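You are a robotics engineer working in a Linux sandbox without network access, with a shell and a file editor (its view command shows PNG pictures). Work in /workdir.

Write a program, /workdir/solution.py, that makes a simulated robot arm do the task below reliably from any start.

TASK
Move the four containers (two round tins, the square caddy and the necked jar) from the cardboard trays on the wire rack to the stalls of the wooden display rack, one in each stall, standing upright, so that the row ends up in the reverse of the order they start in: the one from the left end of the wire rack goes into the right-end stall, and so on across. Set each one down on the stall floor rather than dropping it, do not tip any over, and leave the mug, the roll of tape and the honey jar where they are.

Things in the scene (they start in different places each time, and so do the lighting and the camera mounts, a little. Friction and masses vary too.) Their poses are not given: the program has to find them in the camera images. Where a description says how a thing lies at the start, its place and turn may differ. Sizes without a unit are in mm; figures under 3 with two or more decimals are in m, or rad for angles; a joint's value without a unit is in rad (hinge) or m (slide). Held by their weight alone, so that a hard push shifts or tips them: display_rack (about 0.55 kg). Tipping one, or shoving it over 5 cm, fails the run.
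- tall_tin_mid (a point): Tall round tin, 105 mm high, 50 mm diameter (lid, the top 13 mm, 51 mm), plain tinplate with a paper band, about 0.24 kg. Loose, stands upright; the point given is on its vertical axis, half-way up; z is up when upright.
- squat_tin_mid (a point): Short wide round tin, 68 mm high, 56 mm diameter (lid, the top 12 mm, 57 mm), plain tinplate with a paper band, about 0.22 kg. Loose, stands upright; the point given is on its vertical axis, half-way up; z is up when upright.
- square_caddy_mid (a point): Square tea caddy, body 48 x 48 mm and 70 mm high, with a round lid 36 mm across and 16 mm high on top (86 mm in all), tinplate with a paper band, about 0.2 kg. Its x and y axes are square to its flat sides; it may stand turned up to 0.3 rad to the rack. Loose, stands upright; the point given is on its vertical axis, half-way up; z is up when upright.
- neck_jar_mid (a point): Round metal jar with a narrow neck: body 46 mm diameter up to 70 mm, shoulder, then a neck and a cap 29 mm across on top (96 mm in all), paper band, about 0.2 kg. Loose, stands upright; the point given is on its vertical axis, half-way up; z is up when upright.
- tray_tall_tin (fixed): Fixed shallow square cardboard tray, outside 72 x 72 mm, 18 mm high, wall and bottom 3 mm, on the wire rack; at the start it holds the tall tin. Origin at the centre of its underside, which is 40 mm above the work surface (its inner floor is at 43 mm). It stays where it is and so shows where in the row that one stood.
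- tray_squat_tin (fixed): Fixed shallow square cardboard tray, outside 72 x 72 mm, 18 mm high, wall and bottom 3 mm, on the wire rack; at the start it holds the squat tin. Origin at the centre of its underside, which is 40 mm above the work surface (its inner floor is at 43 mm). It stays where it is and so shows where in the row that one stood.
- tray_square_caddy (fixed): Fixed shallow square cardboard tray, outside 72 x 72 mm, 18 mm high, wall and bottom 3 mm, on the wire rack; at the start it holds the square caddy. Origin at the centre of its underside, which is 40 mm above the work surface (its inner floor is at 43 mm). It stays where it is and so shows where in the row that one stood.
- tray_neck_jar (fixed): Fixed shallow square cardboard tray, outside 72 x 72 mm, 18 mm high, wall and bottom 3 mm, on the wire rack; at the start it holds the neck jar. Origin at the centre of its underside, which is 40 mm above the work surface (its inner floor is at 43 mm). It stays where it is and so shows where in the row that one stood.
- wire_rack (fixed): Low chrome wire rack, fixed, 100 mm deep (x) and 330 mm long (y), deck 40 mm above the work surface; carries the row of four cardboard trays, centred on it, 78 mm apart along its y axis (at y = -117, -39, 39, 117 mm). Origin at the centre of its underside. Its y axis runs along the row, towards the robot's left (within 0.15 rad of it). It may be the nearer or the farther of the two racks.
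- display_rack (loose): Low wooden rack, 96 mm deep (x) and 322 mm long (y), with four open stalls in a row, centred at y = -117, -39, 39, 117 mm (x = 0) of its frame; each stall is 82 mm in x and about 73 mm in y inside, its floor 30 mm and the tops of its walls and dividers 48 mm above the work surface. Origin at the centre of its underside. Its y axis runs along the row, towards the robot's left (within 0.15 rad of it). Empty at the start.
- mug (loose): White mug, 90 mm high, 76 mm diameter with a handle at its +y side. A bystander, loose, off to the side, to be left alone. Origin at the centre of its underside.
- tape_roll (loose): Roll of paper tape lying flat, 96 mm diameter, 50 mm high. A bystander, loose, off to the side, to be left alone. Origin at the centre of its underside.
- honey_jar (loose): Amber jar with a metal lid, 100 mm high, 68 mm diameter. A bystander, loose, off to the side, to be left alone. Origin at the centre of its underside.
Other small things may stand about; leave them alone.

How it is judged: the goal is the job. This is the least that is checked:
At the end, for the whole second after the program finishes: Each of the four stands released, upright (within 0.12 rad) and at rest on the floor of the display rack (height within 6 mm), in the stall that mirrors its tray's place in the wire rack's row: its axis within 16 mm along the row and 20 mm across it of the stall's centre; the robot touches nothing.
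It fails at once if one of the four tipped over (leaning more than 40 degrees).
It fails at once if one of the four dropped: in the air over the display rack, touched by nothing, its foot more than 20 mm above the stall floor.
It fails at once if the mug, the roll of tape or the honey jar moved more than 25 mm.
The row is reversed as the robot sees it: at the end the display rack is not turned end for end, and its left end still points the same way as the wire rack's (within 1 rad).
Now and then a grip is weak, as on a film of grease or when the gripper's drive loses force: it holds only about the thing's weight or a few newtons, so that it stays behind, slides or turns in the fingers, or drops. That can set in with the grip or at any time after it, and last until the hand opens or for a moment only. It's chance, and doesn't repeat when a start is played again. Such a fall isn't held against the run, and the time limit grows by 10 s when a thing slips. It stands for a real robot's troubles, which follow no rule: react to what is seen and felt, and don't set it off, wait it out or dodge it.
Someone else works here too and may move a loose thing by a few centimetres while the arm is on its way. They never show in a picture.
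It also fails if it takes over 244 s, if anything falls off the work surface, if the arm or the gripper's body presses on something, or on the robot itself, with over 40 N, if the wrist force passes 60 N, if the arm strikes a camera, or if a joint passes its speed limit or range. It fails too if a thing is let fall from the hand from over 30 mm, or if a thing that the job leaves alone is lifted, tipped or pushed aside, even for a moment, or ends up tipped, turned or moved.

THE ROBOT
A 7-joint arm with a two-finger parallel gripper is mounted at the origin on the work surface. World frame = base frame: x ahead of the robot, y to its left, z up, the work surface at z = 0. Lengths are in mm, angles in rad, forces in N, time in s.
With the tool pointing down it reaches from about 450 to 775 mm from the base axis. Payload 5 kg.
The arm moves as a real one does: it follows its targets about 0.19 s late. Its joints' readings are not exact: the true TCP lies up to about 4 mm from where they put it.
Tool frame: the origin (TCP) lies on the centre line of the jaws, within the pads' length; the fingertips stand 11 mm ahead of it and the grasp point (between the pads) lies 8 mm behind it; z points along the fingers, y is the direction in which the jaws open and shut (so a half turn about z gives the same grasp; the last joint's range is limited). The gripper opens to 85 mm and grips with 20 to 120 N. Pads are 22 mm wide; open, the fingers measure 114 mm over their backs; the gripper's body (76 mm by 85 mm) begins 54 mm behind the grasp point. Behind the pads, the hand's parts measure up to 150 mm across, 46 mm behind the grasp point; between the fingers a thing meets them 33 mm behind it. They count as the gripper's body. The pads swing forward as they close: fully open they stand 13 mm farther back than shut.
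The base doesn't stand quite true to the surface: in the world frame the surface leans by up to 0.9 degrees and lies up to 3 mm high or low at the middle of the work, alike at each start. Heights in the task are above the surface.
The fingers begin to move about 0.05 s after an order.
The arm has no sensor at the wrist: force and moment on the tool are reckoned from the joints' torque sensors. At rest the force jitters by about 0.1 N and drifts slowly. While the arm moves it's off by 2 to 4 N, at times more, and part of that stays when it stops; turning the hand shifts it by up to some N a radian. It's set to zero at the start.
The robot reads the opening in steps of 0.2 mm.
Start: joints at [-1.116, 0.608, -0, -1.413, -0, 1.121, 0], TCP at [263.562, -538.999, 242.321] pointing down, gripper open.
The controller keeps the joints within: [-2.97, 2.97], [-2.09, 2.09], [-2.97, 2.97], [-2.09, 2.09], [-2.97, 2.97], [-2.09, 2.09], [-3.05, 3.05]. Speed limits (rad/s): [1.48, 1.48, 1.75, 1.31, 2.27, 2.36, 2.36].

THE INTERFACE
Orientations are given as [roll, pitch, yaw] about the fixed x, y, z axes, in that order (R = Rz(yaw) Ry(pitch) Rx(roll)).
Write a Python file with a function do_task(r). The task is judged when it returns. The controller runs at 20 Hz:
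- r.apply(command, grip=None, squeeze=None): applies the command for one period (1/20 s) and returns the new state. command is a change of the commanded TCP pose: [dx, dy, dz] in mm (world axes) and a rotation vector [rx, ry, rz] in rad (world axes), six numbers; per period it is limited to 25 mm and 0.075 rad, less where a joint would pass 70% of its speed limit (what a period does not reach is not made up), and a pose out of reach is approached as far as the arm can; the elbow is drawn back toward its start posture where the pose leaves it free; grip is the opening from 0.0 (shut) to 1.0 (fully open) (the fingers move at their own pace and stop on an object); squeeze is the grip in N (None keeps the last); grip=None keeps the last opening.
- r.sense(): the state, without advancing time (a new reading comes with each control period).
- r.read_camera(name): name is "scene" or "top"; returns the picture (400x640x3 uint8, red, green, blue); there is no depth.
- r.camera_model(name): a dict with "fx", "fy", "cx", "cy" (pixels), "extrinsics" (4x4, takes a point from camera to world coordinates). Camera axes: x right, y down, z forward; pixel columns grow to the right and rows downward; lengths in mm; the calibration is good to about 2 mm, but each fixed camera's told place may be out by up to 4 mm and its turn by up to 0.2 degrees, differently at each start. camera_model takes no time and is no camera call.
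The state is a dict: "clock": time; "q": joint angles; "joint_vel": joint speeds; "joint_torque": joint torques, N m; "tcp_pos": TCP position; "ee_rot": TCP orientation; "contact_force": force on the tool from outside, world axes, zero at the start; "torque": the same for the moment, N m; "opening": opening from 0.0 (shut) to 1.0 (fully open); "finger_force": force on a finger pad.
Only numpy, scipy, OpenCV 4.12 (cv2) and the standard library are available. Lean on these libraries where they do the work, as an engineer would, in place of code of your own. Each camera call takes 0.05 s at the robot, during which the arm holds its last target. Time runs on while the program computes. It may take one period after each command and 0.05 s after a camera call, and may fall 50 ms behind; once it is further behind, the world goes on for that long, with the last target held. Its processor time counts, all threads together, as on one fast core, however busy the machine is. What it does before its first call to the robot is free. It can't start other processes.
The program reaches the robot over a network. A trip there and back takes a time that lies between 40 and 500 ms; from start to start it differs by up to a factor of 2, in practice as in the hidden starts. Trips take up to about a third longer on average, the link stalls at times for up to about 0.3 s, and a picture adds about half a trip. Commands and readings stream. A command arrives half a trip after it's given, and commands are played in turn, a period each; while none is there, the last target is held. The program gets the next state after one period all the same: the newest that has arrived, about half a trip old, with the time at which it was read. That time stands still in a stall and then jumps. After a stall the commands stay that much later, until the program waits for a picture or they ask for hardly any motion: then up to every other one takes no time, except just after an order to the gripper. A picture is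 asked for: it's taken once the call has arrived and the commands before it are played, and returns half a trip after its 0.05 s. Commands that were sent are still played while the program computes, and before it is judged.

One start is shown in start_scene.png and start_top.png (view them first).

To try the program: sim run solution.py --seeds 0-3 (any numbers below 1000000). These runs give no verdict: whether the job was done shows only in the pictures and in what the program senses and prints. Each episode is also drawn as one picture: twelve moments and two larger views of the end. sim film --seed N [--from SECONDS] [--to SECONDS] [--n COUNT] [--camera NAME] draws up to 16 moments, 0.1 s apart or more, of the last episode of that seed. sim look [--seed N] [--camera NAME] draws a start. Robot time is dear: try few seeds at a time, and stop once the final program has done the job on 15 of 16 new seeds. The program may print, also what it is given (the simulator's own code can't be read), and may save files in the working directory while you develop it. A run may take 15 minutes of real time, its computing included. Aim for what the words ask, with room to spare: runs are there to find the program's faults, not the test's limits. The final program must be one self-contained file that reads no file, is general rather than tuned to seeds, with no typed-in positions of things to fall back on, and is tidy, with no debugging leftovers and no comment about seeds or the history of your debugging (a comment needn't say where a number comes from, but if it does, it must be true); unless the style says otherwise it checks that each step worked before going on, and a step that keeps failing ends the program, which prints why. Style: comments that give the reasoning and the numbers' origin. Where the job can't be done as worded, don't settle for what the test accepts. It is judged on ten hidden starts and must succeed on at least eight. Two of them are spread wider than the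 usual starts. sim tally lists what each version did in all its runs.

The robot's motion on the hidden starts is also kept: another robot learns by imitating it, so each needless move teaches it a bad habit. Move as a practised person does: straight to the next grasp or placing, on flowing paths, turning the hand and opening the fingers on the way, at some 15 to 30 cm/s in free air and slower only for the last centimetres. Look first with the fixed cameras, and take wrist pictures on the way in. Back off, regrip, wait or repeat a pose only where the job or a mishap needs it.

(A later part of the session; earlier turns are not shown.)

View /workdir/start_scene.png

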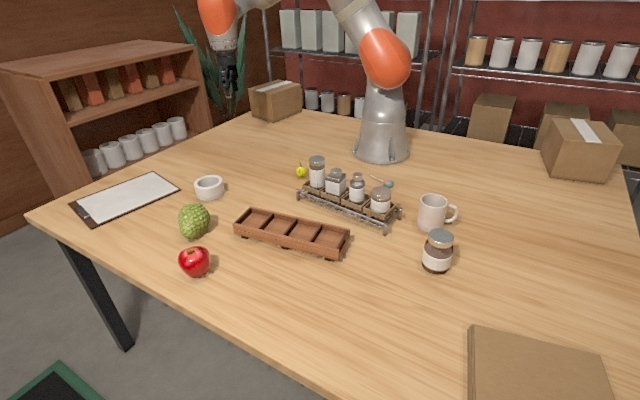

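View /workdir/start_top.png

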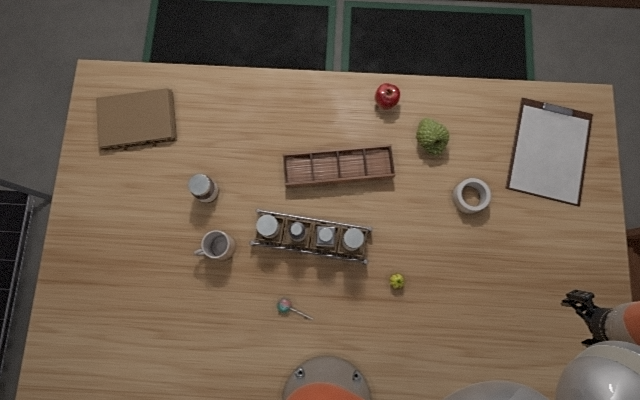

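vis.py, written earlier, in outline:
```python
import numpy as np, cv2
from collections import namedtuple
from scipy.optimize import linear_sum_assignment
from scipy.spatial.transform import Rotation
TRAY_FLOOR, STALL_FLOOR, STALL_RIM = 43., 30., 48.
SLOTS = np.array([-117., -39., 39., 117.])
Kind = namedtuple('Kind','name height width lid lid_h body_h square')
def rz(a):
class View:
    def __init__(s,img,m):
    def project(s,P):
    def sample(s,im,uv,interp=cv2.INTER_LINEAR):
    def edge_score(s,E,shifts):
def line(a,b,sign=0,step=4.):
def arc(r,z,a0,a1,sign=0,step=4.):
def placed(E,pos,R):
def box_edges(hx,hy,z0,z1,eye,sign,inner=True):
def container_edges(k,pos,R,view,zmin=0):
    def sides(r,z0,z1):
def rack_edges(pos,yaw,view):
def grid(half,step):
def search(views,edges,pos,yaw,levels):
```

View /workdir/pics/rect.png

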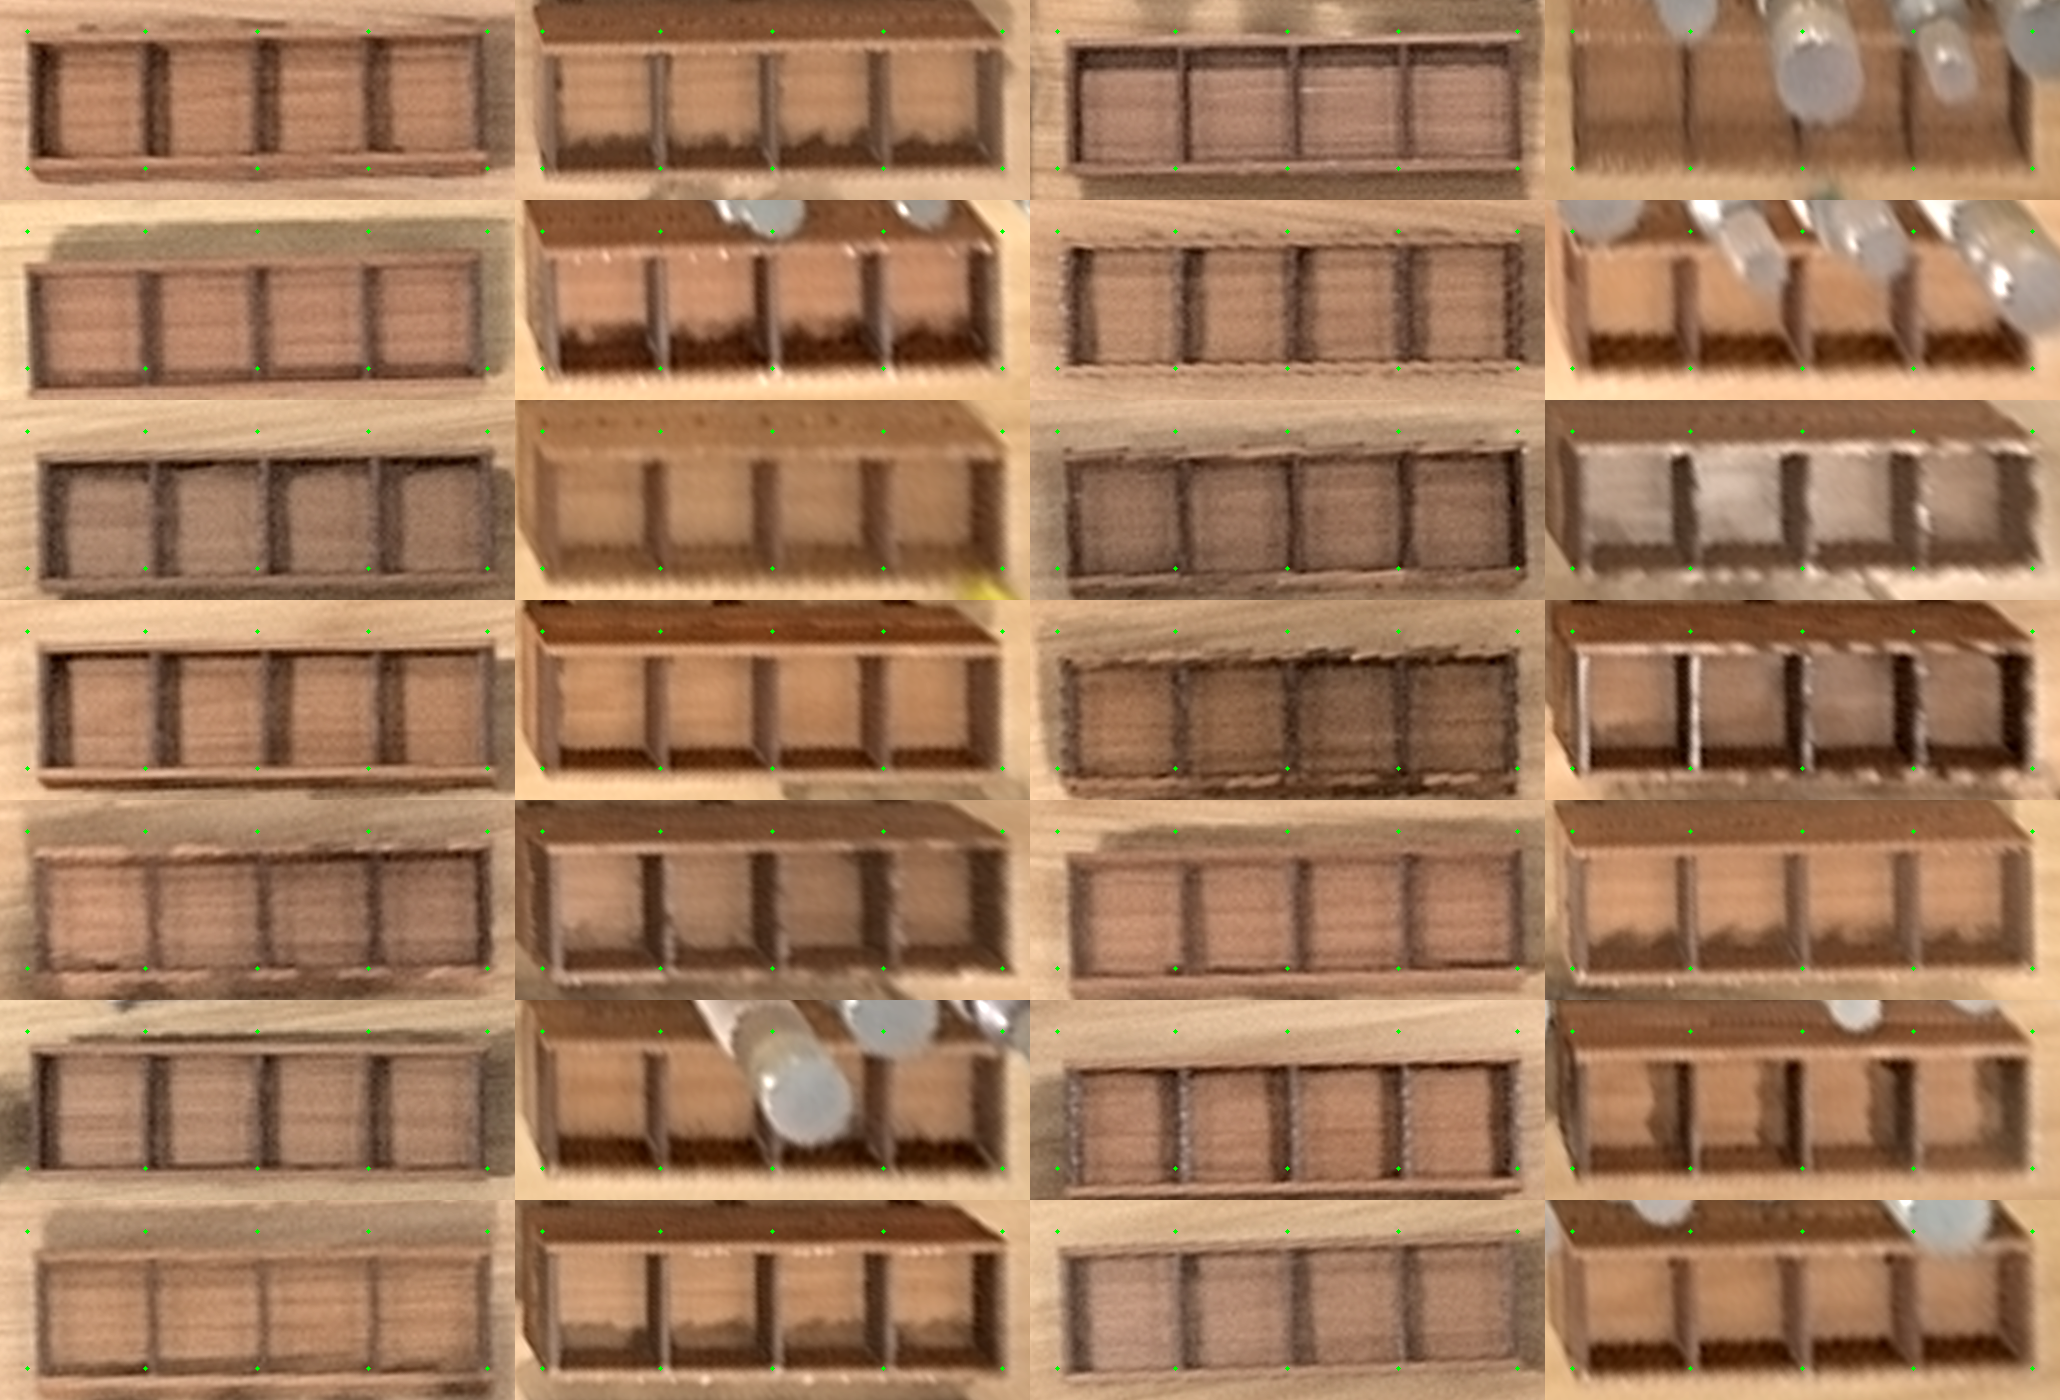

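```bash
cd /workdir; cat > tv3.py <<'E'
import pickle,glob,time,sys
from vis import *
import vis
fs=sorted(glob.glob('data/p*.pkl'))
# profiles of lum and red across the rack in rack frame
def lumscore(v,E,shifts):
    P,T,sign=E[:,:3],E[:,3:6],E[:,6]
    uv=v.project(P);t=v.project(P+T)-uv; t/=np.linalg.norm(t,axis=1,keepdims=True)
    J=np.stack([v.project(P+e)-uv for e in np.eye(3)]).reshape(3,-1)
    g=v.sample(v.grad,uv+(shifts@J).reshape(len(shifts),-1,2))
    ln=(g[...,1]*t[:,0]-g[...,0]*t[:,1])*sign
    return ln/np.sqrt(abs(ln)+.04)
View.edge_score=lumscore
def re(pos,yaw,v):
    R=rz(yaw); eye=(v.eye-pos)@R;out=[]
    for y in SLOTS:
        a,b=y-36.5,y+36.5
        if eye[0]<200: out.append(line([41,a,48],[41,b,48],1))
        else: out.append(line([48,a,48],[48,b,48],-1))
        out.append(line([-41,b,48],[-41,a,48],1))
    for y in (-158.5,-78,0,78,158.5):
        w=2.5
        out.append(line([-38,y-w,48 if eye[1]>y or abs(y)>100 else 30],[38,y-w,48 if eye[1]>y or abs(y)>100 else 30],1))
        z=48 if eye[1]<y or abs(y)>100 else 30
        if y<100 or eye[0]<200: out.append(line([38,y+w,z],[-38,y+w,z],1))
    return placed(np.vstack(out),pos,R)
X,Y=np.meshgrid(np.arange(100,-70,-.5),np.arange(200,-180,-.5),indexing='ij')
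acc={0:[],1:[]}
for n,f in enumerate(fs):
    d=pickle.load(open(f,'rb'))
    top,sc=[View(d[c][0],d[c+'_m']) for c in ('top','scene')]
    D,W=coarse(top);o=[]
    for i,v in enumerate((top,sc)):
        p,y,s=search([v],re,D[1],D[2],[(24,2,.06,.02),(2,.5,.012,.004)]);o.append((p,y,s))
        P=np.dstack([X,Y,np.full_like(X,48)])@rz(y).T+p
        acc[i].append(np.dstack([v.sample(m,v.project(P),cv2.INTER_CUBIC) for m in (v.lum,v.red)]))
    print(n,o[0][0].round(1),(o[1][0]-o[0][0]).round(1),np.round([o[0][1],o[1][1]-o[0][1],o[0][2],o[1][2]],3))
rows=[]
for i in (0,1):
    A=np.array(acc[i]);A=A-np.median(A[:,-20:],axis=(1,2),keepdims=True);M=np.median(A,0)
    row=[]
    for im in (M[...,0]*150+200,M[...,1]*700+60):
        im=cv2.cvtColor(np.clip(im,0,255).astype(np.uint8),cv2.COLOR_GRAY2BGR)
        for a in (-48,-41,41,48):
            for b in (-161,-117,-78,0,78,117,161): cv2.circle(im,(int((200-b)/.5),int((100-a)/.5)),2,(0,255,0),-1)
        row.append(im)
    rows.append(np.hstack(row))
cv2.imwrite('pics/rect.png',np.vstack(rows))
E
python3 tv3.py
```

View /workdir/pics/rect.png

```text
0 [707.9 145.8   0. ] [-9.   5.5  0. ] [ 0.066 -0.004  0.273  0.293]
1 [499.  61.   0.] [10.   6.5  0. ] [-0.028 -0.008  0.269  0.359]
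2 [473.3  -7.4   0. ] [2.5 8.5 0. ] [-0.104 -0.004  0.288  0.267]
3 [659.   61.4   0. ] [ 0. 13.  0.] [-0.13  -0.004  0.303  0.375]
4 [682.4 -94.7   0. ] [2.5 4.  0. ] [-0.096 -0.008  0.277  0.373]
5 [444.7  88.    0. ] [2.5 7.5 0. ] [-0.138  0.     0.267  0.306]
6 [709.2  10.9   0. ] [5.  5.5 0. ] [-0.05  -0.004  0.244  0.404]
7 [396.6 172.2   0. ] [0.5 6.5 0. ] [ 0.1   -0.024  0.299  0.174]
8 [ 432.6 -140.7    0. ] [-6. 11.  0.] [ 0.124 -0.004  0.293  0.284]
9 [624. -98.   0.] [3.5 5.  0. ] [-0.038 -0.008  0.314  0.383]
10 [633.5  79.9   0. ] [5.5 1.5 0. ] [-0.104 -0.012  0.264  0.406]
11 [705.6   6.7   0. ] [ 2.  12.5  0. ] [ 0.1   -0.008  0.25   0.289]
12 [497.7 157.5   0. ] [ 6.5 -2.   0. ] [-0.116 -0.008  0.321  0.377]
13 [426.   93.1   0. ] [-0.5 10.   0. ] [-0.15  -0.012  0.239  0.329]
```

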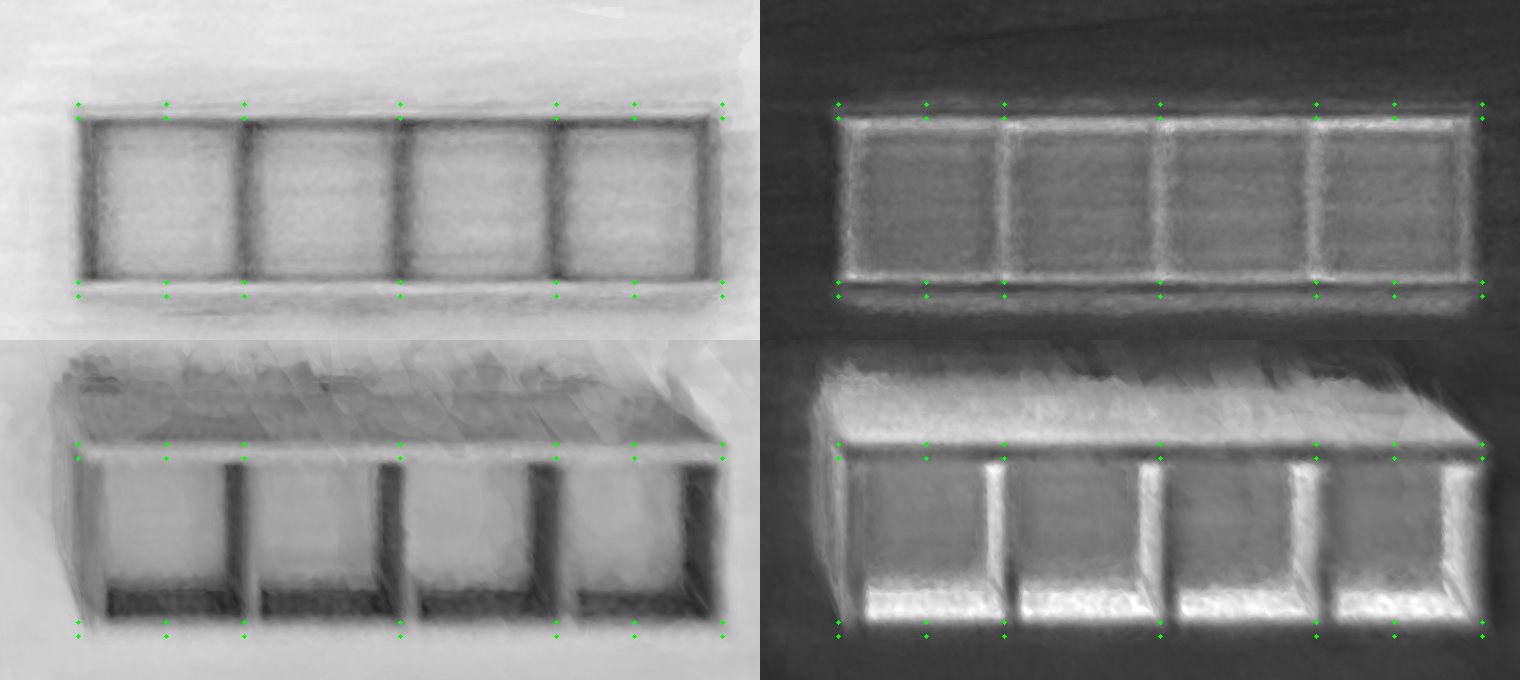

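```bash
cd /workdir; cat > proto_body.py <<'E'

def signed_score(v,E,shifts):
    P,T,sign=E[:,:3],E[:,3:6],E[:,6]
    uv=v.project(P);t=v.project(P+T)-uv; t/=np.linalg.norm(t,axis=1,keepdims=True)
    J=np.stack([v.project(P+e)-uv for e in np.eye(3)]).reshape(3,-1)
    g=v.sample(v.grad,uv+(shifts@J).reshape(len(shifts),-1,2))
    ln=((g[...,1]-.6*g[...,3])*t[:,0]-(g[...,0]-.6*g[...,2])*t[:,1])*sign
    return ln/np.sqrt(abs(ln)+.06)
def rack_edges(pos,yaw,v):
    R=rz(yaw); eye=(v.eye-pos)@R;out=[]
    obl=eye[2]<900
    for y in SLOTS:
        a,b=y-36.5,y+36.5
        out.append(line([-41,b,48],[-41,a,48],1))
        if obl:
            out+=[line([48,a,48],[48,b,48],-1),line([-38,a,48],[38,a,48],1),line([20,a,30],[-38,a,30],1)]
        else:
            out+=[line([41,a,48],[41,b,48],1)]
    if not obl:
        for y,w in ((-157.2,3.7),(-78,2.5),(0,2.5),(78,2.5),(157.2,3.7)):
            out+=[line([-38,y-w,48],[38,y-w,48],1),line([38,y+w,48],[-38,y+w,48],1)]
    return placed(np.vstack(out),pos,R)
def search(views,edges,pos,yaw,levels,fn=View.edge_score):
    for half,step,yh,ys in levels:
        G=grid(half,step); best=(-9,)
        for a in yaw+(np.arange(-yh,yh+ys/2,ys) if yh else np.zeros(1)):
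            sc=np.hstack([fn(v,edges(pos,a,v),G) for v in views]).mean(1)
            i=sc.argmax()
            if sc[i]>best[0]: best=(sc[i],pos+G[i],a)
        score,pos,yaw=best
    return pos,yaw,score
def down(yaw): return Rotation.from_euler('xyz',[np.pi,0,yaw-np.pi/2])
class Arm:
    def __init__(s,r):
        s.r=r;s.s=r.sense();s.p=s.s['tcp_pos'].copy();s.R=Rotation.from_euler('xyz',s.s['ee_rot'])
    def step(s,p=None,R=None,**k):
        p=s.p if p is None else p;R=s.R if R is None else R
        s.s=s.r.apply(np.r_[p-s.p,(R*s.R.inv()).as_rotvec()],**k);s.p=np.array(p);s.R=R
    def move(s,p,yaw=None,v=170,**k):
        p0,R0=s.p.copy(),s.R;dv=np.zeros(3) if yaw is None else (down(yaw)*R0.inv()).as_rotvec()
        n=max(int(np.linalg.norm(p-p0)/v*1.5*20),8)
        for u in np.arange(1,n+1)/n:
            w=u*u*(3-2*u);s.step(p0+(p-p0)*w,Rotation.from_rotvec(dv*w)*R0,**k)
    def wait(s,n,**k):
        for _ in range(n): s.step(**k)
def do_task(r):
    look=lambda c:View(r.read_camera(c),r.camera_model(c))
    top,sc=look('top'),look('scene')
    D,W=coarse(top)
    rp,ry,_=search([top],rack_edges,D[1],D[2],[(18,2,.06,.02),(2,.5,.012,.004)],signed_score)
    S=np.zeros((4,4));F={}
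    for i,y in enumerate(SLOTS):
        p0=W[1]+rz(W[2])@[0,y,TRAY_FLOOR]
        for j,k in enumerate(KINDS):
            ed=lambda p,a,v:container_edges(k,p,rz(a),v,zmin=15)
            r1=search([top],ed,p0,W[2],[(16,2,.36*k.square,.12),(2,.5,.09*k.square,.03)])
            r2=search([sc],ed,r1[0],r1[1],[(12,2,0,0),(2,.5,.12*k.square,.04)])
            S[i,j]=r1[2]+r2[2];F[i,j]=r1
    js=linear_sum_assignment(-S)[1]
    a=Arm(r);GZ=[82,45,61,69]
    for i,j in enumerate(js):
        p,yaw,_=F[i,j];k=KINDS[j];g=p+[0,0,GZ[j]-8]
        r.note('item',i,j,p,yaw)
        a.move(np.r_[g[:2],190],yaw,grip=1.);r.read_camera('scene')
        a.move(g);a.wait(4);a.wait(30,grip=0.,squeeze=40);r.read_camera('scene')
        a.move(g+[0,0,120]);t=rp+rz(ry)@[0,-SLOTS[i],30+GZ[j]-8]
        a.move(np.r_[t[:2],g[2]+120],ry);r.read_camera('scene')
        a.move(t+[0,0,35]);r.read_camera('scene');r.read_camera('top')
        a.move(t+[0,0,5]);a.wait(15);f0=a.s['contact_force'][2];r.note('creep',t)
        for _ in range(70):
            a.step(a.p-[0,0,.2])
            if a.s['contact_force'][2]-f0>4:break
        a.wait(12);r.note('open');a.wait(16,grip=1.);a.move(np.r_[t[:2],190]);r.read_camera('scene')
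E
cat > rec.py <<'E'

import pickle as _pk, os as _os, time as _tm
class _Rec:
    def __init__(s,r): s.r=r;s.log=[]
    def apply(s,c,grip=None,squeeze=None):
        st=s.r.apply(c,grip=grip,squeeze=squeeze);s.log.append(('a',np.array(c),grip,squeeze,st));return st
    def sense(s): return s.r.sense()
    def camera_model(s,n): return s.r.camera_model(n)
    def read_camera(s,n):
        im=s.r.read_camera(n);s.log.append(('c',n,im,s.r.sense()));return im
    def note(s,*a): s.log.append(('n',a,s.r.sense()))
_task=do_task
def do_task(r):
    R=_Rec(r);globals()['NOTE']=R.note
    R.log.append(('m',{c:r.camera_model(c) for c in('top','scene')},r.sense()))
    try: _task(R)
    finally:
        n=len(_os.listdir('/workdir/logs'));print('log',n)
        _pk.dump(R.log,open('/workdir/logs/l%03d.pkl'%n,'wb'))
E
mkdir -p logs; cat vis.py proto_body.py rec.py > proto.py; time sim run proto.py --seeds 0-2; ls pics
```

```text
seed 0: ran (77.0 s, 0.23 s of it while the program computed)
  peaks (forces smoothed over 0.04 s; joint_speed as a share of its limit): {'wrist_N': 43.41, 'joint_speed': 0.51}
  printed:
    log 2
seed 1: stopped at 21.04 s: the force at the wrist passed 60 N (21.04 s, 0.22 s of it while the program computed)
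  peaks (forces smoothed over 0.04 s; joint_speed as a share of its limit): {'wrist_N': 60.35, 'joint_speed': 0.28}
  printed:
    log 0
seed 2: stopped at 59.45 s: the force at the wrist passed 60 N (59.45 s, 0.23 s of it while the program computed)
  peaks (forces smoothed over 0.04 s; joint_speed as a share of its limit): {'wrist_N': 60.07, 'joint_speed': 0.37}; upsets: ['display_rack was moved 19 mm at 15.3 s']
  printed:
    log 1
seed 0 drawn, picture: /workdir/pics/film_17_0.png
seed 1 drawn, picture: /workdir/pics/film_17_1.png
seed 2 drawn, picture: /workdir/pics/film_17_2.png
3 run
all_scene.png
all_top.png
chroma.png
film_17_0.png
film_17_1.png
film_17_2.png
fit0.png
fit1.png
fit2.png
fit3.png
fit4.png
rect.png
z_scene.png
z_top.png

real	1m20.394s
user	0m0.019s
sys	0m0.011s
```

View /workdir/pics/film_17_0.png

```bash
cd /workdir; cat > dump.py <<'E'
import pickle,sys,numpy as np
np.set_printoptions(precision=1,suppress=True,linewidth=200)
L=pickle.load(open('logs/l%03d.pkl'%int(sys.argv[1]),'rb'));t0,t1=float(sys.argv[2]),float(sys.argv[3]);ev=int(sys.argv[4]) if len(sys.argv)>4 else 1
p=L[0][2]['tcp_pos'].copy();k=0
for e in L[1:]:
    s=e[-1]
    if e[0]=='a': p=p+e[1][:3]
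    if not t0<=s['clock']<=t1: continue
    if e[0]=='a':
        k+=1
        if k%ev==0: print('%.2f'%s['clock'],p,s['tcp_pos']-p,'F',s['contact_force'],'g',e[2],'o %.1f ff %.1f'%(s['opening']*85,s['finger_force']))
    elif e[0]=='c': print('%.2f'%s['clock'],'CAM',e[1])
    else: print('%.2f'%s['clock'],e[1])
E
python3 dump.py 0 5 22 2; python3 -c "import matplotlib"
```

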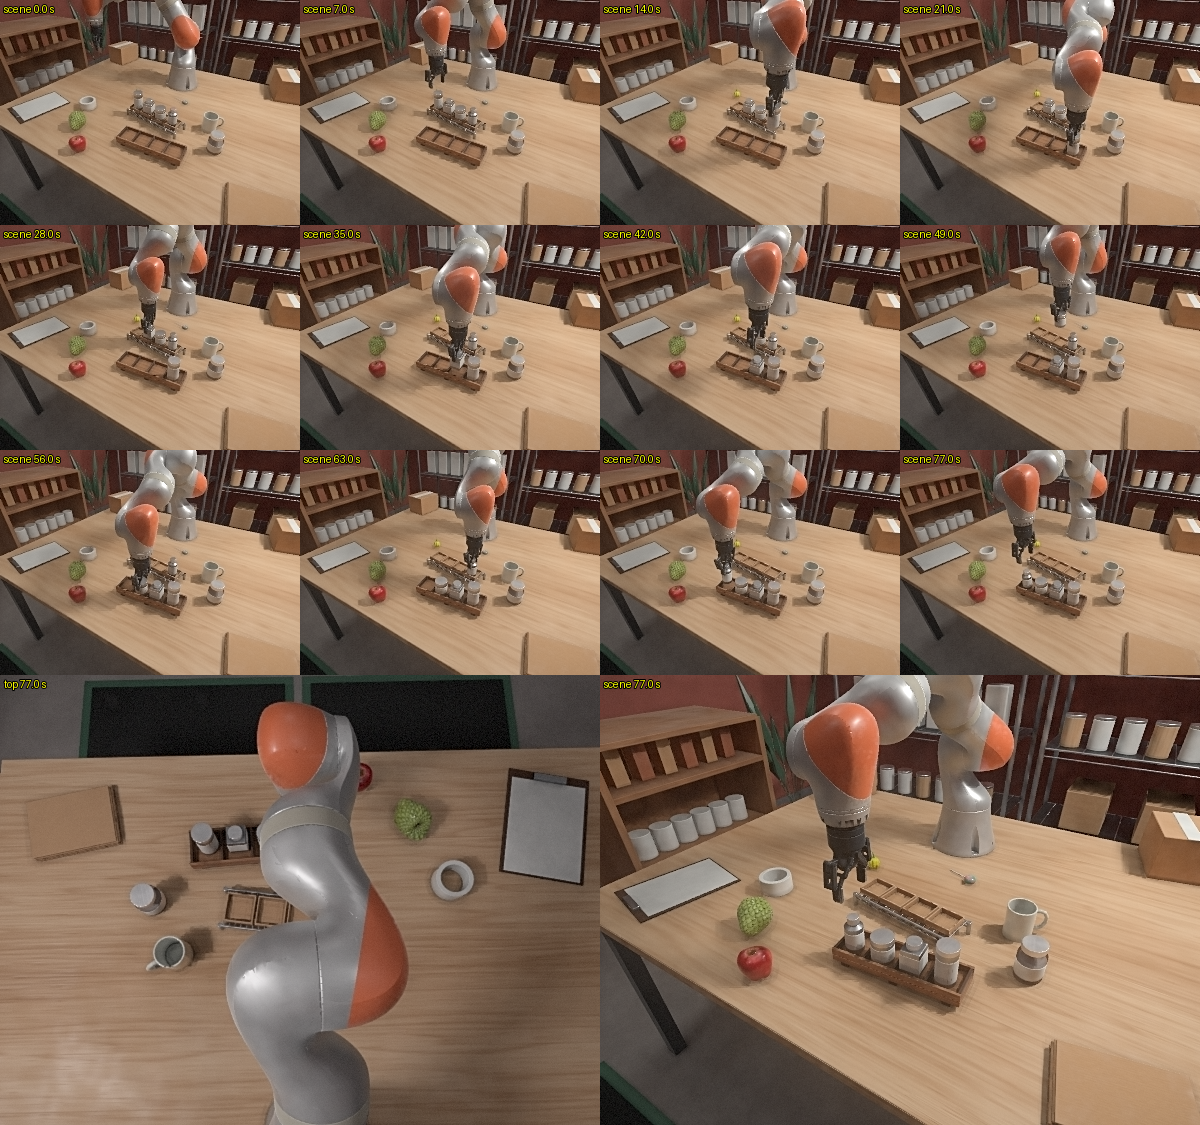

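```text
5.08 [ 615.3 -198.9  200. ] [-65.6 -63.9   8. ] F [-1.   0.9  0.3] g 1.0 o 85.0 ff 0.0
5.17 [ 625.  -189.6  198.9] [-65.7 -63.9   7.9] F [-0.7  0.9  0.6] g 1.0 o 85.0 ff 0.0
5.28 [ 634.2 -180.7  197.8] [-61.6 -60.1   7.5] F [-0.9 -0.1 -0.4] g 1.0 o 85.0 ff 0.0
5.35 [ 642.9 -172.2  196.7] [-63.  -61.4   7.7] F [-0.6 -1.4  0.1] g 1.0 o 85.0 ff 0.0
5.47 [ 651.2 -164.2  195.7] [-57.7 -56.3   7. ] F [-0.8  0.1 -0.8] g 1.0 o 85.0 ff 0.0
5.58 [ 658.9 -156.8  194.8] [-55.  -53.6   6.7] F [-1.4 -0.8  0.7] g 1.0 o 85.0 ff 0.0
5.67 [ 666.  -149.9  193.9] [-52.9 -51.6   6.4] F [-0.7 -0.5 -0. ] g 1.0 o 85.0 ff 0.0
5.78 [ 672.5 -143.6  193.1] [-48.9 -47.7   6. ] F [-0.9 -0.1 -0.2] g 1.0 o 85.0 ff 0.0
5.89 [ 678.4 -137.9  192.4] [-44.1 -43.    5.4] F [-1.   0.6 -0.1] g 1.0 o 85.0 ff 0.0
5.98 [ 683.6 -132.9  191.8] [-41.3 -40.2   5. ] F [-2.8 -0.8 -0.3] g 1.0 o 85.0 ff 0.0
6.08 [ 688.1 -128.5  191.3] [-37.6 -36.6   4.6] F [-0.7 -0.   0.9] g 1.0 o 85.0 ff 0.0
6.17 [ 691.9 -124.9  190.8] [-34.9 -34.    4.2] F [-1.8 -1.1  0.5] g 1.0 o 85.0 ff 0.0
6.27 [ 694.9 -122.   190.5] [-30.6 -29.9   3.7] F [-2.2  0.1 -0.5] g 1.0 o 85.0 ff 0.0
6.35 [ 697.  -119.9  190.2] [-27.3 -26.6   3.3] F [-2.1 -0.9 -0.5] g 1.0 o 85.0 ff 0.0
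6.49 [ 698.4 -118.6  190. ] [-20.1 -19.6   2.4] F [ 0.6 -1.1 -0. ] g 1.0 o 85.0 ff 0.0
6.58 [ 698.8 -118.2  190. ] [-15.9 -15.4   1.9] F [-0.9  0.1  0.1] g 1.0 o 85.0 ff 0.0
7.22 CAM scene
7.33 [ 698.8 -118.2  186.6] [-0.1 -0.1  3.4] F [-2.  -0.8  0.2] g None o 85.0 ff 0.0
7.43 [ 698.8 -118.2  177.4] [-0.1 -0.1 12.6] F [-2.1 -1.   0.3] g None o 85.0 ff 0.0
7.54 [ 698.8 -118.2  164. ] [-0. -0. 26.] F [-2.3 -1.   0.3] g None o 85.0 ff 0.0
7.65 [ 698.8 -118.2  147.9] [-0.  -0.  42.1] F [-2.2 -1.   0.4] g None o 85.0 ff 0.0
7.74 [ 698.8 -118.2  130.6] [ 0.  -0.  59.1] F [-1.7 -1.   1.3] g None o 85.0 ff 0.0
7.84 [ 698.8 -118.2  113.8] [ 0.1 -0.  73.9] F [-1.4  0.2  0.5] g None o 85.0 ff 0.0
7.95 [ 698.8 -118.2   98.8] [ 0.1 -0.  83.1] F [ 0.2 -1.3  2.3] g None o 85.0 ff 0.0
8.03 [ 698.8 -118.2   87.3] [ 0.1 -0.1 88. ] F [-1.  -0.3  0.3] g None o 85.0 ff 0.0
8.13 [ 698.8 -118.2   80.9] [ 0.2 -0.  82.8] F [-0.2  0.7  1.6] g None o 85.0 ff 0.0
8.25 [ 698.8 -118.2   80. ] [ 0.2 -0.1 67.1] F [-2.3  0.6  1. ] g None o 85.0 ff 0.0
8.35 [ 698.8 -118.2   80. ] [ 0.3 -0.1 51.1] F [-2.7 -0.6  0.3] g None o 85.0 ff 0.0
8.45 [ 698.8 -118.2   80. ] [ 0.2 -0.  35.2] F [-0.8  0.3 -0.4] g 0.0 o 85.0 ff 0.0
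8.55 [ 698.8 -118.2   80. ] [ 0.1 -0.  21.1] F [-1.3 -0.1  0.8] g 0.0 o 85.0 ff 0.0
8.63 [ 698.8 -118.2   80. ] [ 0.  -0.  11.9] F [-1.4  0.3  0.1] g 0.0 o 85.0 ff 0.0
8.74 [ 698.8 -118.2   80. ] [-0.1  0.   4.6] F [-0.3  0.4 -0.5] g 0.0 o 85.0 ff 0.0
8.86 [ 698.8 -118.2   80. ] [-0.   0.   1.5] F [-1.5  0.2  1.4] g 0.0 o 85.0 ff 0.0
8.95 [ 698.8 -118.2   80. ] [-0.  -0.   0.6] F [-1.7  0.1  0.4] g 0.0 o 76.1 ff 0.0
9.01 [ 698.8 -118.2   80. ] [-0.  -0.1  0.4] F [-1.4  0.2  0.1] g 0.0 o 68.4 ff 0.0
9.15 [ 698.8 -118.2   80. ] [ 0.1 -0.   0.4] F [-3.6 -0.4  8.6] g 0.0 o 55.4 ff 40.5
9.25 [ 698.8 -118.2   80. ] [ 0.1 -0.1  0.4] F [-3.9 -0.3  9.2] g 0.0 o 55.4 ff 40.5
9.36 [ 698.8 -118.2   80. ] [ 0.1 -0.1  0.4] F [-4.2 -0.3  9.5] g 0.0 o 55.4 ff 40.5
9.44 [ 698.8 -118.2   80. ] [ 0.1 -0.   0.4] F [-4.2 -0.3  9.6] g 0.0 o 55.4 ff 40.5
9.55 [ 698.8 -118.2   80. ] [ 0.1 -0.   0.4] F [-4.1 -0.2  9.6] g 0.0 o 55.4 ff 40.6
9.63 [ 698.8 -118.2   80. ] [ 0.1 -0.   0.4] F [-4.1 -0.2  9.6] g 0.0 o 55.4 ff 40.6
9.71 [ 698.8 -118.2   80. ] [ 0.1 -0.   0.4] F [-4.1 -0.2  9.7] g 0.0 o 55.4 ff 40.6
9.82 [ 698.8 -118.2   80. ] [ 0.1 -0.   0.4] F [-4.2 -0.2  9.8] g 0.0 o 55.4 ff 40.6
10.53 CAM scene
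10.59 [ 698.8 -118.2   80.8] [ 0.1 -0.  -0.4] F [-4.2 -0.3  9.7] g None o 55.4 ff 40.6
10.68 [ 698.8 -118.2   86.6] [ 0.1  0.  -6.3] F [-4.2 -0.3  9.7] g None o 55.4 ff 40.6
10.78 [ 698.8 -118.2   97.2] [  0.1  -0.  -16.8] F [-4.1 -0.3  9.7] g None o 55.4 ff 40.6
10.88 [ 698.8 -118.2  111.1] [  0.1  -0.  -30.7] F [-4.1 -0.3  9.7] g None o 55.4 ff 40.6
10.99 [ 698.8 -118.2  127.2] [  0.1  -0.  -46.8] F [-3.4 -0.3  7.6] g None o 55.4 ff 40.7
11.07 [ 698.8 -118.2  144.3] [  0.    0.  -63.6] F [-1.2 -0.6 -2. ] g None o 55.2 ff 42.5
11.20 [ 698.8 -118.2  161. ] [ -0.2   0.  -75.7] F [-1.7 -1.  -2.5] g None o 55.2 ff 42.6
11.28 [ 698.8 -118.2  176.2] [ -0.1  -0.  -84.4] F [-0.8 -1.5 -3.1] g None o 55.2 ff 42.6
11.39 [ 698.8 -118.2  188.6] [ -0.1  -0.  -84.6] F [-0.4 -0.3 -2. ] g None o 55.2 ff 42.6
11.49 [ 698.8 -118.2  196.9] [  0.1  -0.  -78.7] F [-0.3 -0.3 -2.5] g None o 55.2 ff 42.6
11.60 [ 698.8 -118.2  200. ] [  0.1  -0.  -64.6] F [-1.6  0.2 -3.1] g None o 55.2 ff 42.6
11.69 [ 698.2 -117.3  200. ] [  0.8  -1.  -49.6] F [-1.  -0.2 -2.2] g None o 55.2 ff 42.6
11.77 [ 696.5 -114.7  200. ] [  2.6  -3.6 -37.8] F [-1.1  0.5 -2.5] g None o 55.2 ff 42.6
11.83 [ 693.6 -110.4  200. ] [  5.4  -7.8 -28.2] F [-0.6 -1.6 -0.2] g None o 55.2 ff 42.6
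11.94 [ 689.8 -104.7  200. ] [  9.2 -13.6 -15. ] F [-0.9 -0.9 -0.7] g None o 55.2 ff 42.6
12.07 [685.1 -97.5 200. ] [ 13.8 -20.7  -5. ] F [-0.4 -0.4 -0.5] g None o 55.2 ff 42.6
12.18 [679.6 -89.2 200. ] [ 18.9 -28.4  -1.8] F [-0.5 -0.5 -2.3] g None o 55.2 ff 42.6
12.29 [673.3 -79.6 200. ] [ 23.7 -36.   -0.7] F [-1.1 -0.5 -0.4] g None o 55.2 ff 42.6
12.40 [666.3 -69.1 200. ] [ 28.3 -42.9  -0.4] F [-0.6 -0.9 -1.5] g None o 55.2 ff 42.6
12.50 [658.7 -57.7 200. ] [ 32.7 -49.3  -0.2] F [-0.9 -0.2 -0.7] g None o 55.2 ff 42.6
12.57 [650.7 -45.5 200. ] [ 37.7 -56.9  -0.1] F [-1.4  0.6 -1.2] g None o 55.2 ff 42.6
12.66 [642.1 -32.6 200. ] [ 42.3 -63.7  -0.1] F [-1.4 -0.1 -0.9] g None o 55.2 ff 42.6
12.78 [633.3 -19.3 200. ] [ 44.2 -66.6  -0.1] F [-1.6 -0.5 -2.7] g None o 55.2 ff 42.6
12.87 [624.1  -5.4 200. ] [ 48.1 -72.3  -0. ] F [-0.9  0.3 -1.7] g None o 55.2 ff 42.6
12.98 [614.8   8.7 200. ] [ 49.2 -74.   -0. ] F [ 0.4 -2.5 -1.9] g None o 55.2 ff 42.6
13.09 [605.3  23.  200. ] [ 50.4 -75.7  -0. ] F [-0.5  0.1 -2. ] g None o 55.2 ff 42.6
13.18 [595.8  37.3 200. ] [ 53.1 -79.7  -0. ] F [-1.7 -0.5 -1.5] g None o 55.2 ff 42.6
13.30 [586.3  51.6 200. ] [ 52.1 -78.1   0. ] F [-2.3  1.3 -1.6] g None o 55.2 ff 42.6
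13.39 [577.   65.7 200. ] [ 54.8 -82.3  -0. ] F [-1.1 -0.3 -0.8] g None o 55.2 ff 42.6
13.47 [567.8  79.5 200. ] [ 58.1 -87.2  -0. ] F [-0.2 -0.5 -1.5] g None o 55.2 ff 42.6
13.56 [559.   92.9 200. ] [ 59.1 -88.7  -0. ] F [-1.  -1.4 -1.9] g None o 55.2 ff 42.6
13.68 [550.5 105.8 200. ] [ 56.2 -84.2  -0. ] F [-2.   0.2 -1.6] g None o 55.2 ff 42.6
13.78 [542.4 118.  200. ] [ 54.9 -82.2   0. ] F [-1.8 -0.9 -2.6] g None o 55.2 ff 42.6
13.88 [534.8 129.4 200. ] [ 53.1 -79.4   0. ] F [-1.7 -0.8 -2. ] g None o 55.2 ff 42.6
14.00 [527.8 139.9 200. ] [ 49.2 -73.6  -0. ] F [-1.3 -0.4 -1.7] g None o 55.2 ff 42.6
14.10 [521.5 149.4 200. ] [ 46.4 -69.4  -0. ] F [-1.8 -1.1 -2.3] g None o 55.2 ff 42.6
14.13 [516.  157.8 200. ] [ 49.  -73.3  -0. ] F [-1.  -0.6 -2. ] g None o 55.2 ff 42.6
14.28 [511.3 164.9 200. ] [ 40.8 -61.   -0. ] F [-3.6 -0.7 -2.6] g None o 55.2 ff 42.6
14.40 [507.5 170.7 200. ] [ 35.1 -52.6  -0. ] F [-2.2  0.1 -1.3] g None o 55.2 ff 42.6
14.47 [504.7 174.9 200. ] [ 32.9 -49.2  -0. ] F [-1.3 -0.4 -1.7] g None o 55.2 ff 42.6
14.58 [502.9 177.6 200. ] [ 26.4 -39.4  -0. ] F [-1.   0.2 -1.4] g None o 55.2 ff 42.6
14.67 [502.3 178.5 200. ] [ 21.6 -32.3  -0. ] F [-1.9 -0.5 -1.8] g None o 55.2 ff 42.6
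15.33 CAM scene
15.39 [502.3 178.5 196.2] [ 0.2 -0.4  3.7] F [-1.5 -0.5 -2.4] g None o 55.2 ff 42.6
15.53 [502.3 178.5 186.3] [-0.  -0.1 13.7] F [-1.3 -0.8 -2.4] g None o 55.2 ff 42.6
15.65 [502.3 178.5 172. ] [-0.  -0.1 28. ] F [-1.5 -1.  -2.5] g None o 55.2 ff 42.6
15.75 [502.3 178.5 155.3] [-0.1 -0.  44.6] F [-1.7 -0.9 -2.4] g None o 55.2 ff 42.6
15.82 [502.3 178.5 138.1] [-0.  -0.1 61.7] F [-1.9 -0.7 -2.5] g None o 55.2 ff 42.6
15.95 [502.3 178.5 122.4] [ 0.   0.  75.5] F [-2.4 -1.  -0.8] g None o 55.2 ff 42.6
16.02 [502.3 178.5 110.1] [ 0.1  0.  84. ] F [-2.8 -0.8  0.6] g None o 55.2 ff 42.6
16.15 [502.3 178.5 103. ] [ 0.1  0.  78.8] F [-2.2 -0.8 -1.6] g None o 55.2 ff 42.6
16.77 CAM scene
17.45 CAM top
17.51 [502.3 178.5 100.7] [-0.1 -0.   1.3] F [-2.4 -0.  -1.2] g None o 55.2 ff 42.6
17.61 [502.3 178.5  92.5] [-0.1  0.   9.5] F [-2.5 -0.  -1.1] g None o 55.2 ff 42.6
17.70 [502.3 178.5  81.5] [-0.  -0.1 20.5] F [-2.4  0.  -1.2] g None o 55.2 ff 42.6
17.81 [502.3 178.5  73.3] [-0.  -0.  28.7] F [-2.4  0.1 -1. ] g None o 55.2 ff 42.6
17.88 [502.3 178.5  72. ] [-0. -0. 30.] F [-2.4  0.1 -0.9] g None o 55.2 ff 42.6
18.00 [502.3 178.5  72. ] [ 0.  -0.  28.7] F [-2.7 -0.2 -1. ] g None o 55.2 ff 42.6
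18.11 [502.3 178.5  72. ] [ 0.1  0.  24.9] F [-1.1 -1.2  0.3] g None o 55.2 ff 42.6
18.20 [502.3 178.5  72. ] [ 0.1  0.  18.4] F [-1.3 -1.6 -0.4] g None o 55.2 ff 42.6
18.26 [502.3 178.5  72. ] [ 0.1 -0.  13.5] F [-0.8 -0.7 -1.7] g None o 55.2 ff 42.6
18.42 [502.3 178.5  72. ] [-0.1 -0.1  3.7] F [-2.7  0.1 -2. ] g None o 55.2 ff 42.6
18.50 [502.3 178.5  72. ] [-0.1 -0.   1.7] F [-2.7 -0.2 -1.7] g None o 55.2 ff 42.6
18.61 [502.3 178.5  72. ] [-0.1 -0.   0.5] F [-1.9 -0.2 -1.8] g None o 55.2 ff 42.6
18.61 ('creep', array([502.3, 178.5,  67. ]))
18.71 [502.3 178.5  71.6] [-0.1 -0.   0.6] F [-1.5 -0.7 -1.5] g None o 55.2 ff 42.6
18.79 [502.3 178.5  71.2] [-0.   0.   0.9] F [-1.4 -0.8 -1.9] g None o 55.2 ff 42.6
18.92 [502.3 178.5  70.8] [-0.  -0.   1.2] F [-1.4 -1.1 -1.6] g None o 55.2 ff 42.6
19.01 [502.3 178.5  70.4] [-0.1 -0.   1.6] F [-1.4 -1.2 -1.5] g None o 55.2 ff 42.6
19.08 [502.3 178.5  70. ] [-0.  -0.   1.9] F [-1.4 -1.4 -1.5] g None o 55.2 ff 42.6
19.19 [502.3 178.5  69.6] [-0.  -0.   2.1] F [-1.5 -1.1 -1.1] g None o 55.2 ff 42.6
19.29 [502.3 178.5  69.2] [-0.  -0.   2.2] F [-0.8 -1.1 -1.7] g None o 55.2 ff 42.6
19.42 [502.3 178.5  68.8] [-0.  -0.   2.2] F [-0.8 -1.2 -1.8] g None o 55.2 ff 42.6
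19.51 [502.3 178.5  68.4] [-0.1 -0.   2.2] F [-1.  -1.5 -1.5] g None o 55.2 ff 42.6
19.61 [502.3 178.5  68. ] [-0.  -0.   2.2] F [-1.4 -1.3 -1.5] g None o 55.2 ff 42.6
19.69 [502.3 178.5  67.6] [-0.1 -0.   2.3] F [-2.4 -1.4 -1.3] g None o 55.2 ff 42.6
19.80 [502.3 178.5  67.2] [-0.1 -0.   2.2] F [-2.2 -1.6 -1.7] g None o 55.2 ff 42.6
19.89 [502.3 178.5  66.8] [-0.1 -0.   2.3] F [-2.1 -1.7 -2. ] g None o 55.2 ff 42.6
20.00 [502.3 178.5  66.4] [-0.1 -0.   2.3] F [-2.  -1.4 -1.8] g None o 55.2 ff 42.6
20.11 [502.3 178.5  66. ] [-0.1 -0.   2.3] F [-2.2 -1.3 -2.2] g None o 55.2 ff 42.6
20.18 [502.3 178.5  65.6] [-0.  -0.   2.5] F [-2.2 -1.2 -1.7] g None o 55.2 ff 42.6
20.29 [502.3 178.5  65.2] [-0.1 -0.   2.4] F [-2.4 -1.1 -2.2] g None o 55.2 ff 42.6
20.41 [502.3 178.5  64.8] [-0.1 -0.   2.4] F [-2.1 -0.5 -2.5] g None o 55.2 ff 42.6
20.45 [502.3 178.5  64.4] [-0.1 -0.   2.6] F [-1.8 -0.8 -2.6] g None o 55.2 ff 42.6
20.60 [502.3 178.5  64. ] [-0.  -0.   2.4] F [-1.6 -1.5 -1.4] g None o 55.2 ff 42.6
20.71 [502.3 178.5  63.8] [0.  0.  2.4] F [-5.1 -2.2 16.5] g None o 55.2 ff 43.9
20.80 [502.3 178.5  63.8] [0.1 0.1 2.3] F [-8.5 -3.5 29.8] g None o 55.4 ff 44.9
Traceback (most recent call last):
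  File "<string>", line 1, in <module>
    import matplotlib
ModuleNotFoundError: No module named 'matplotlib'
```

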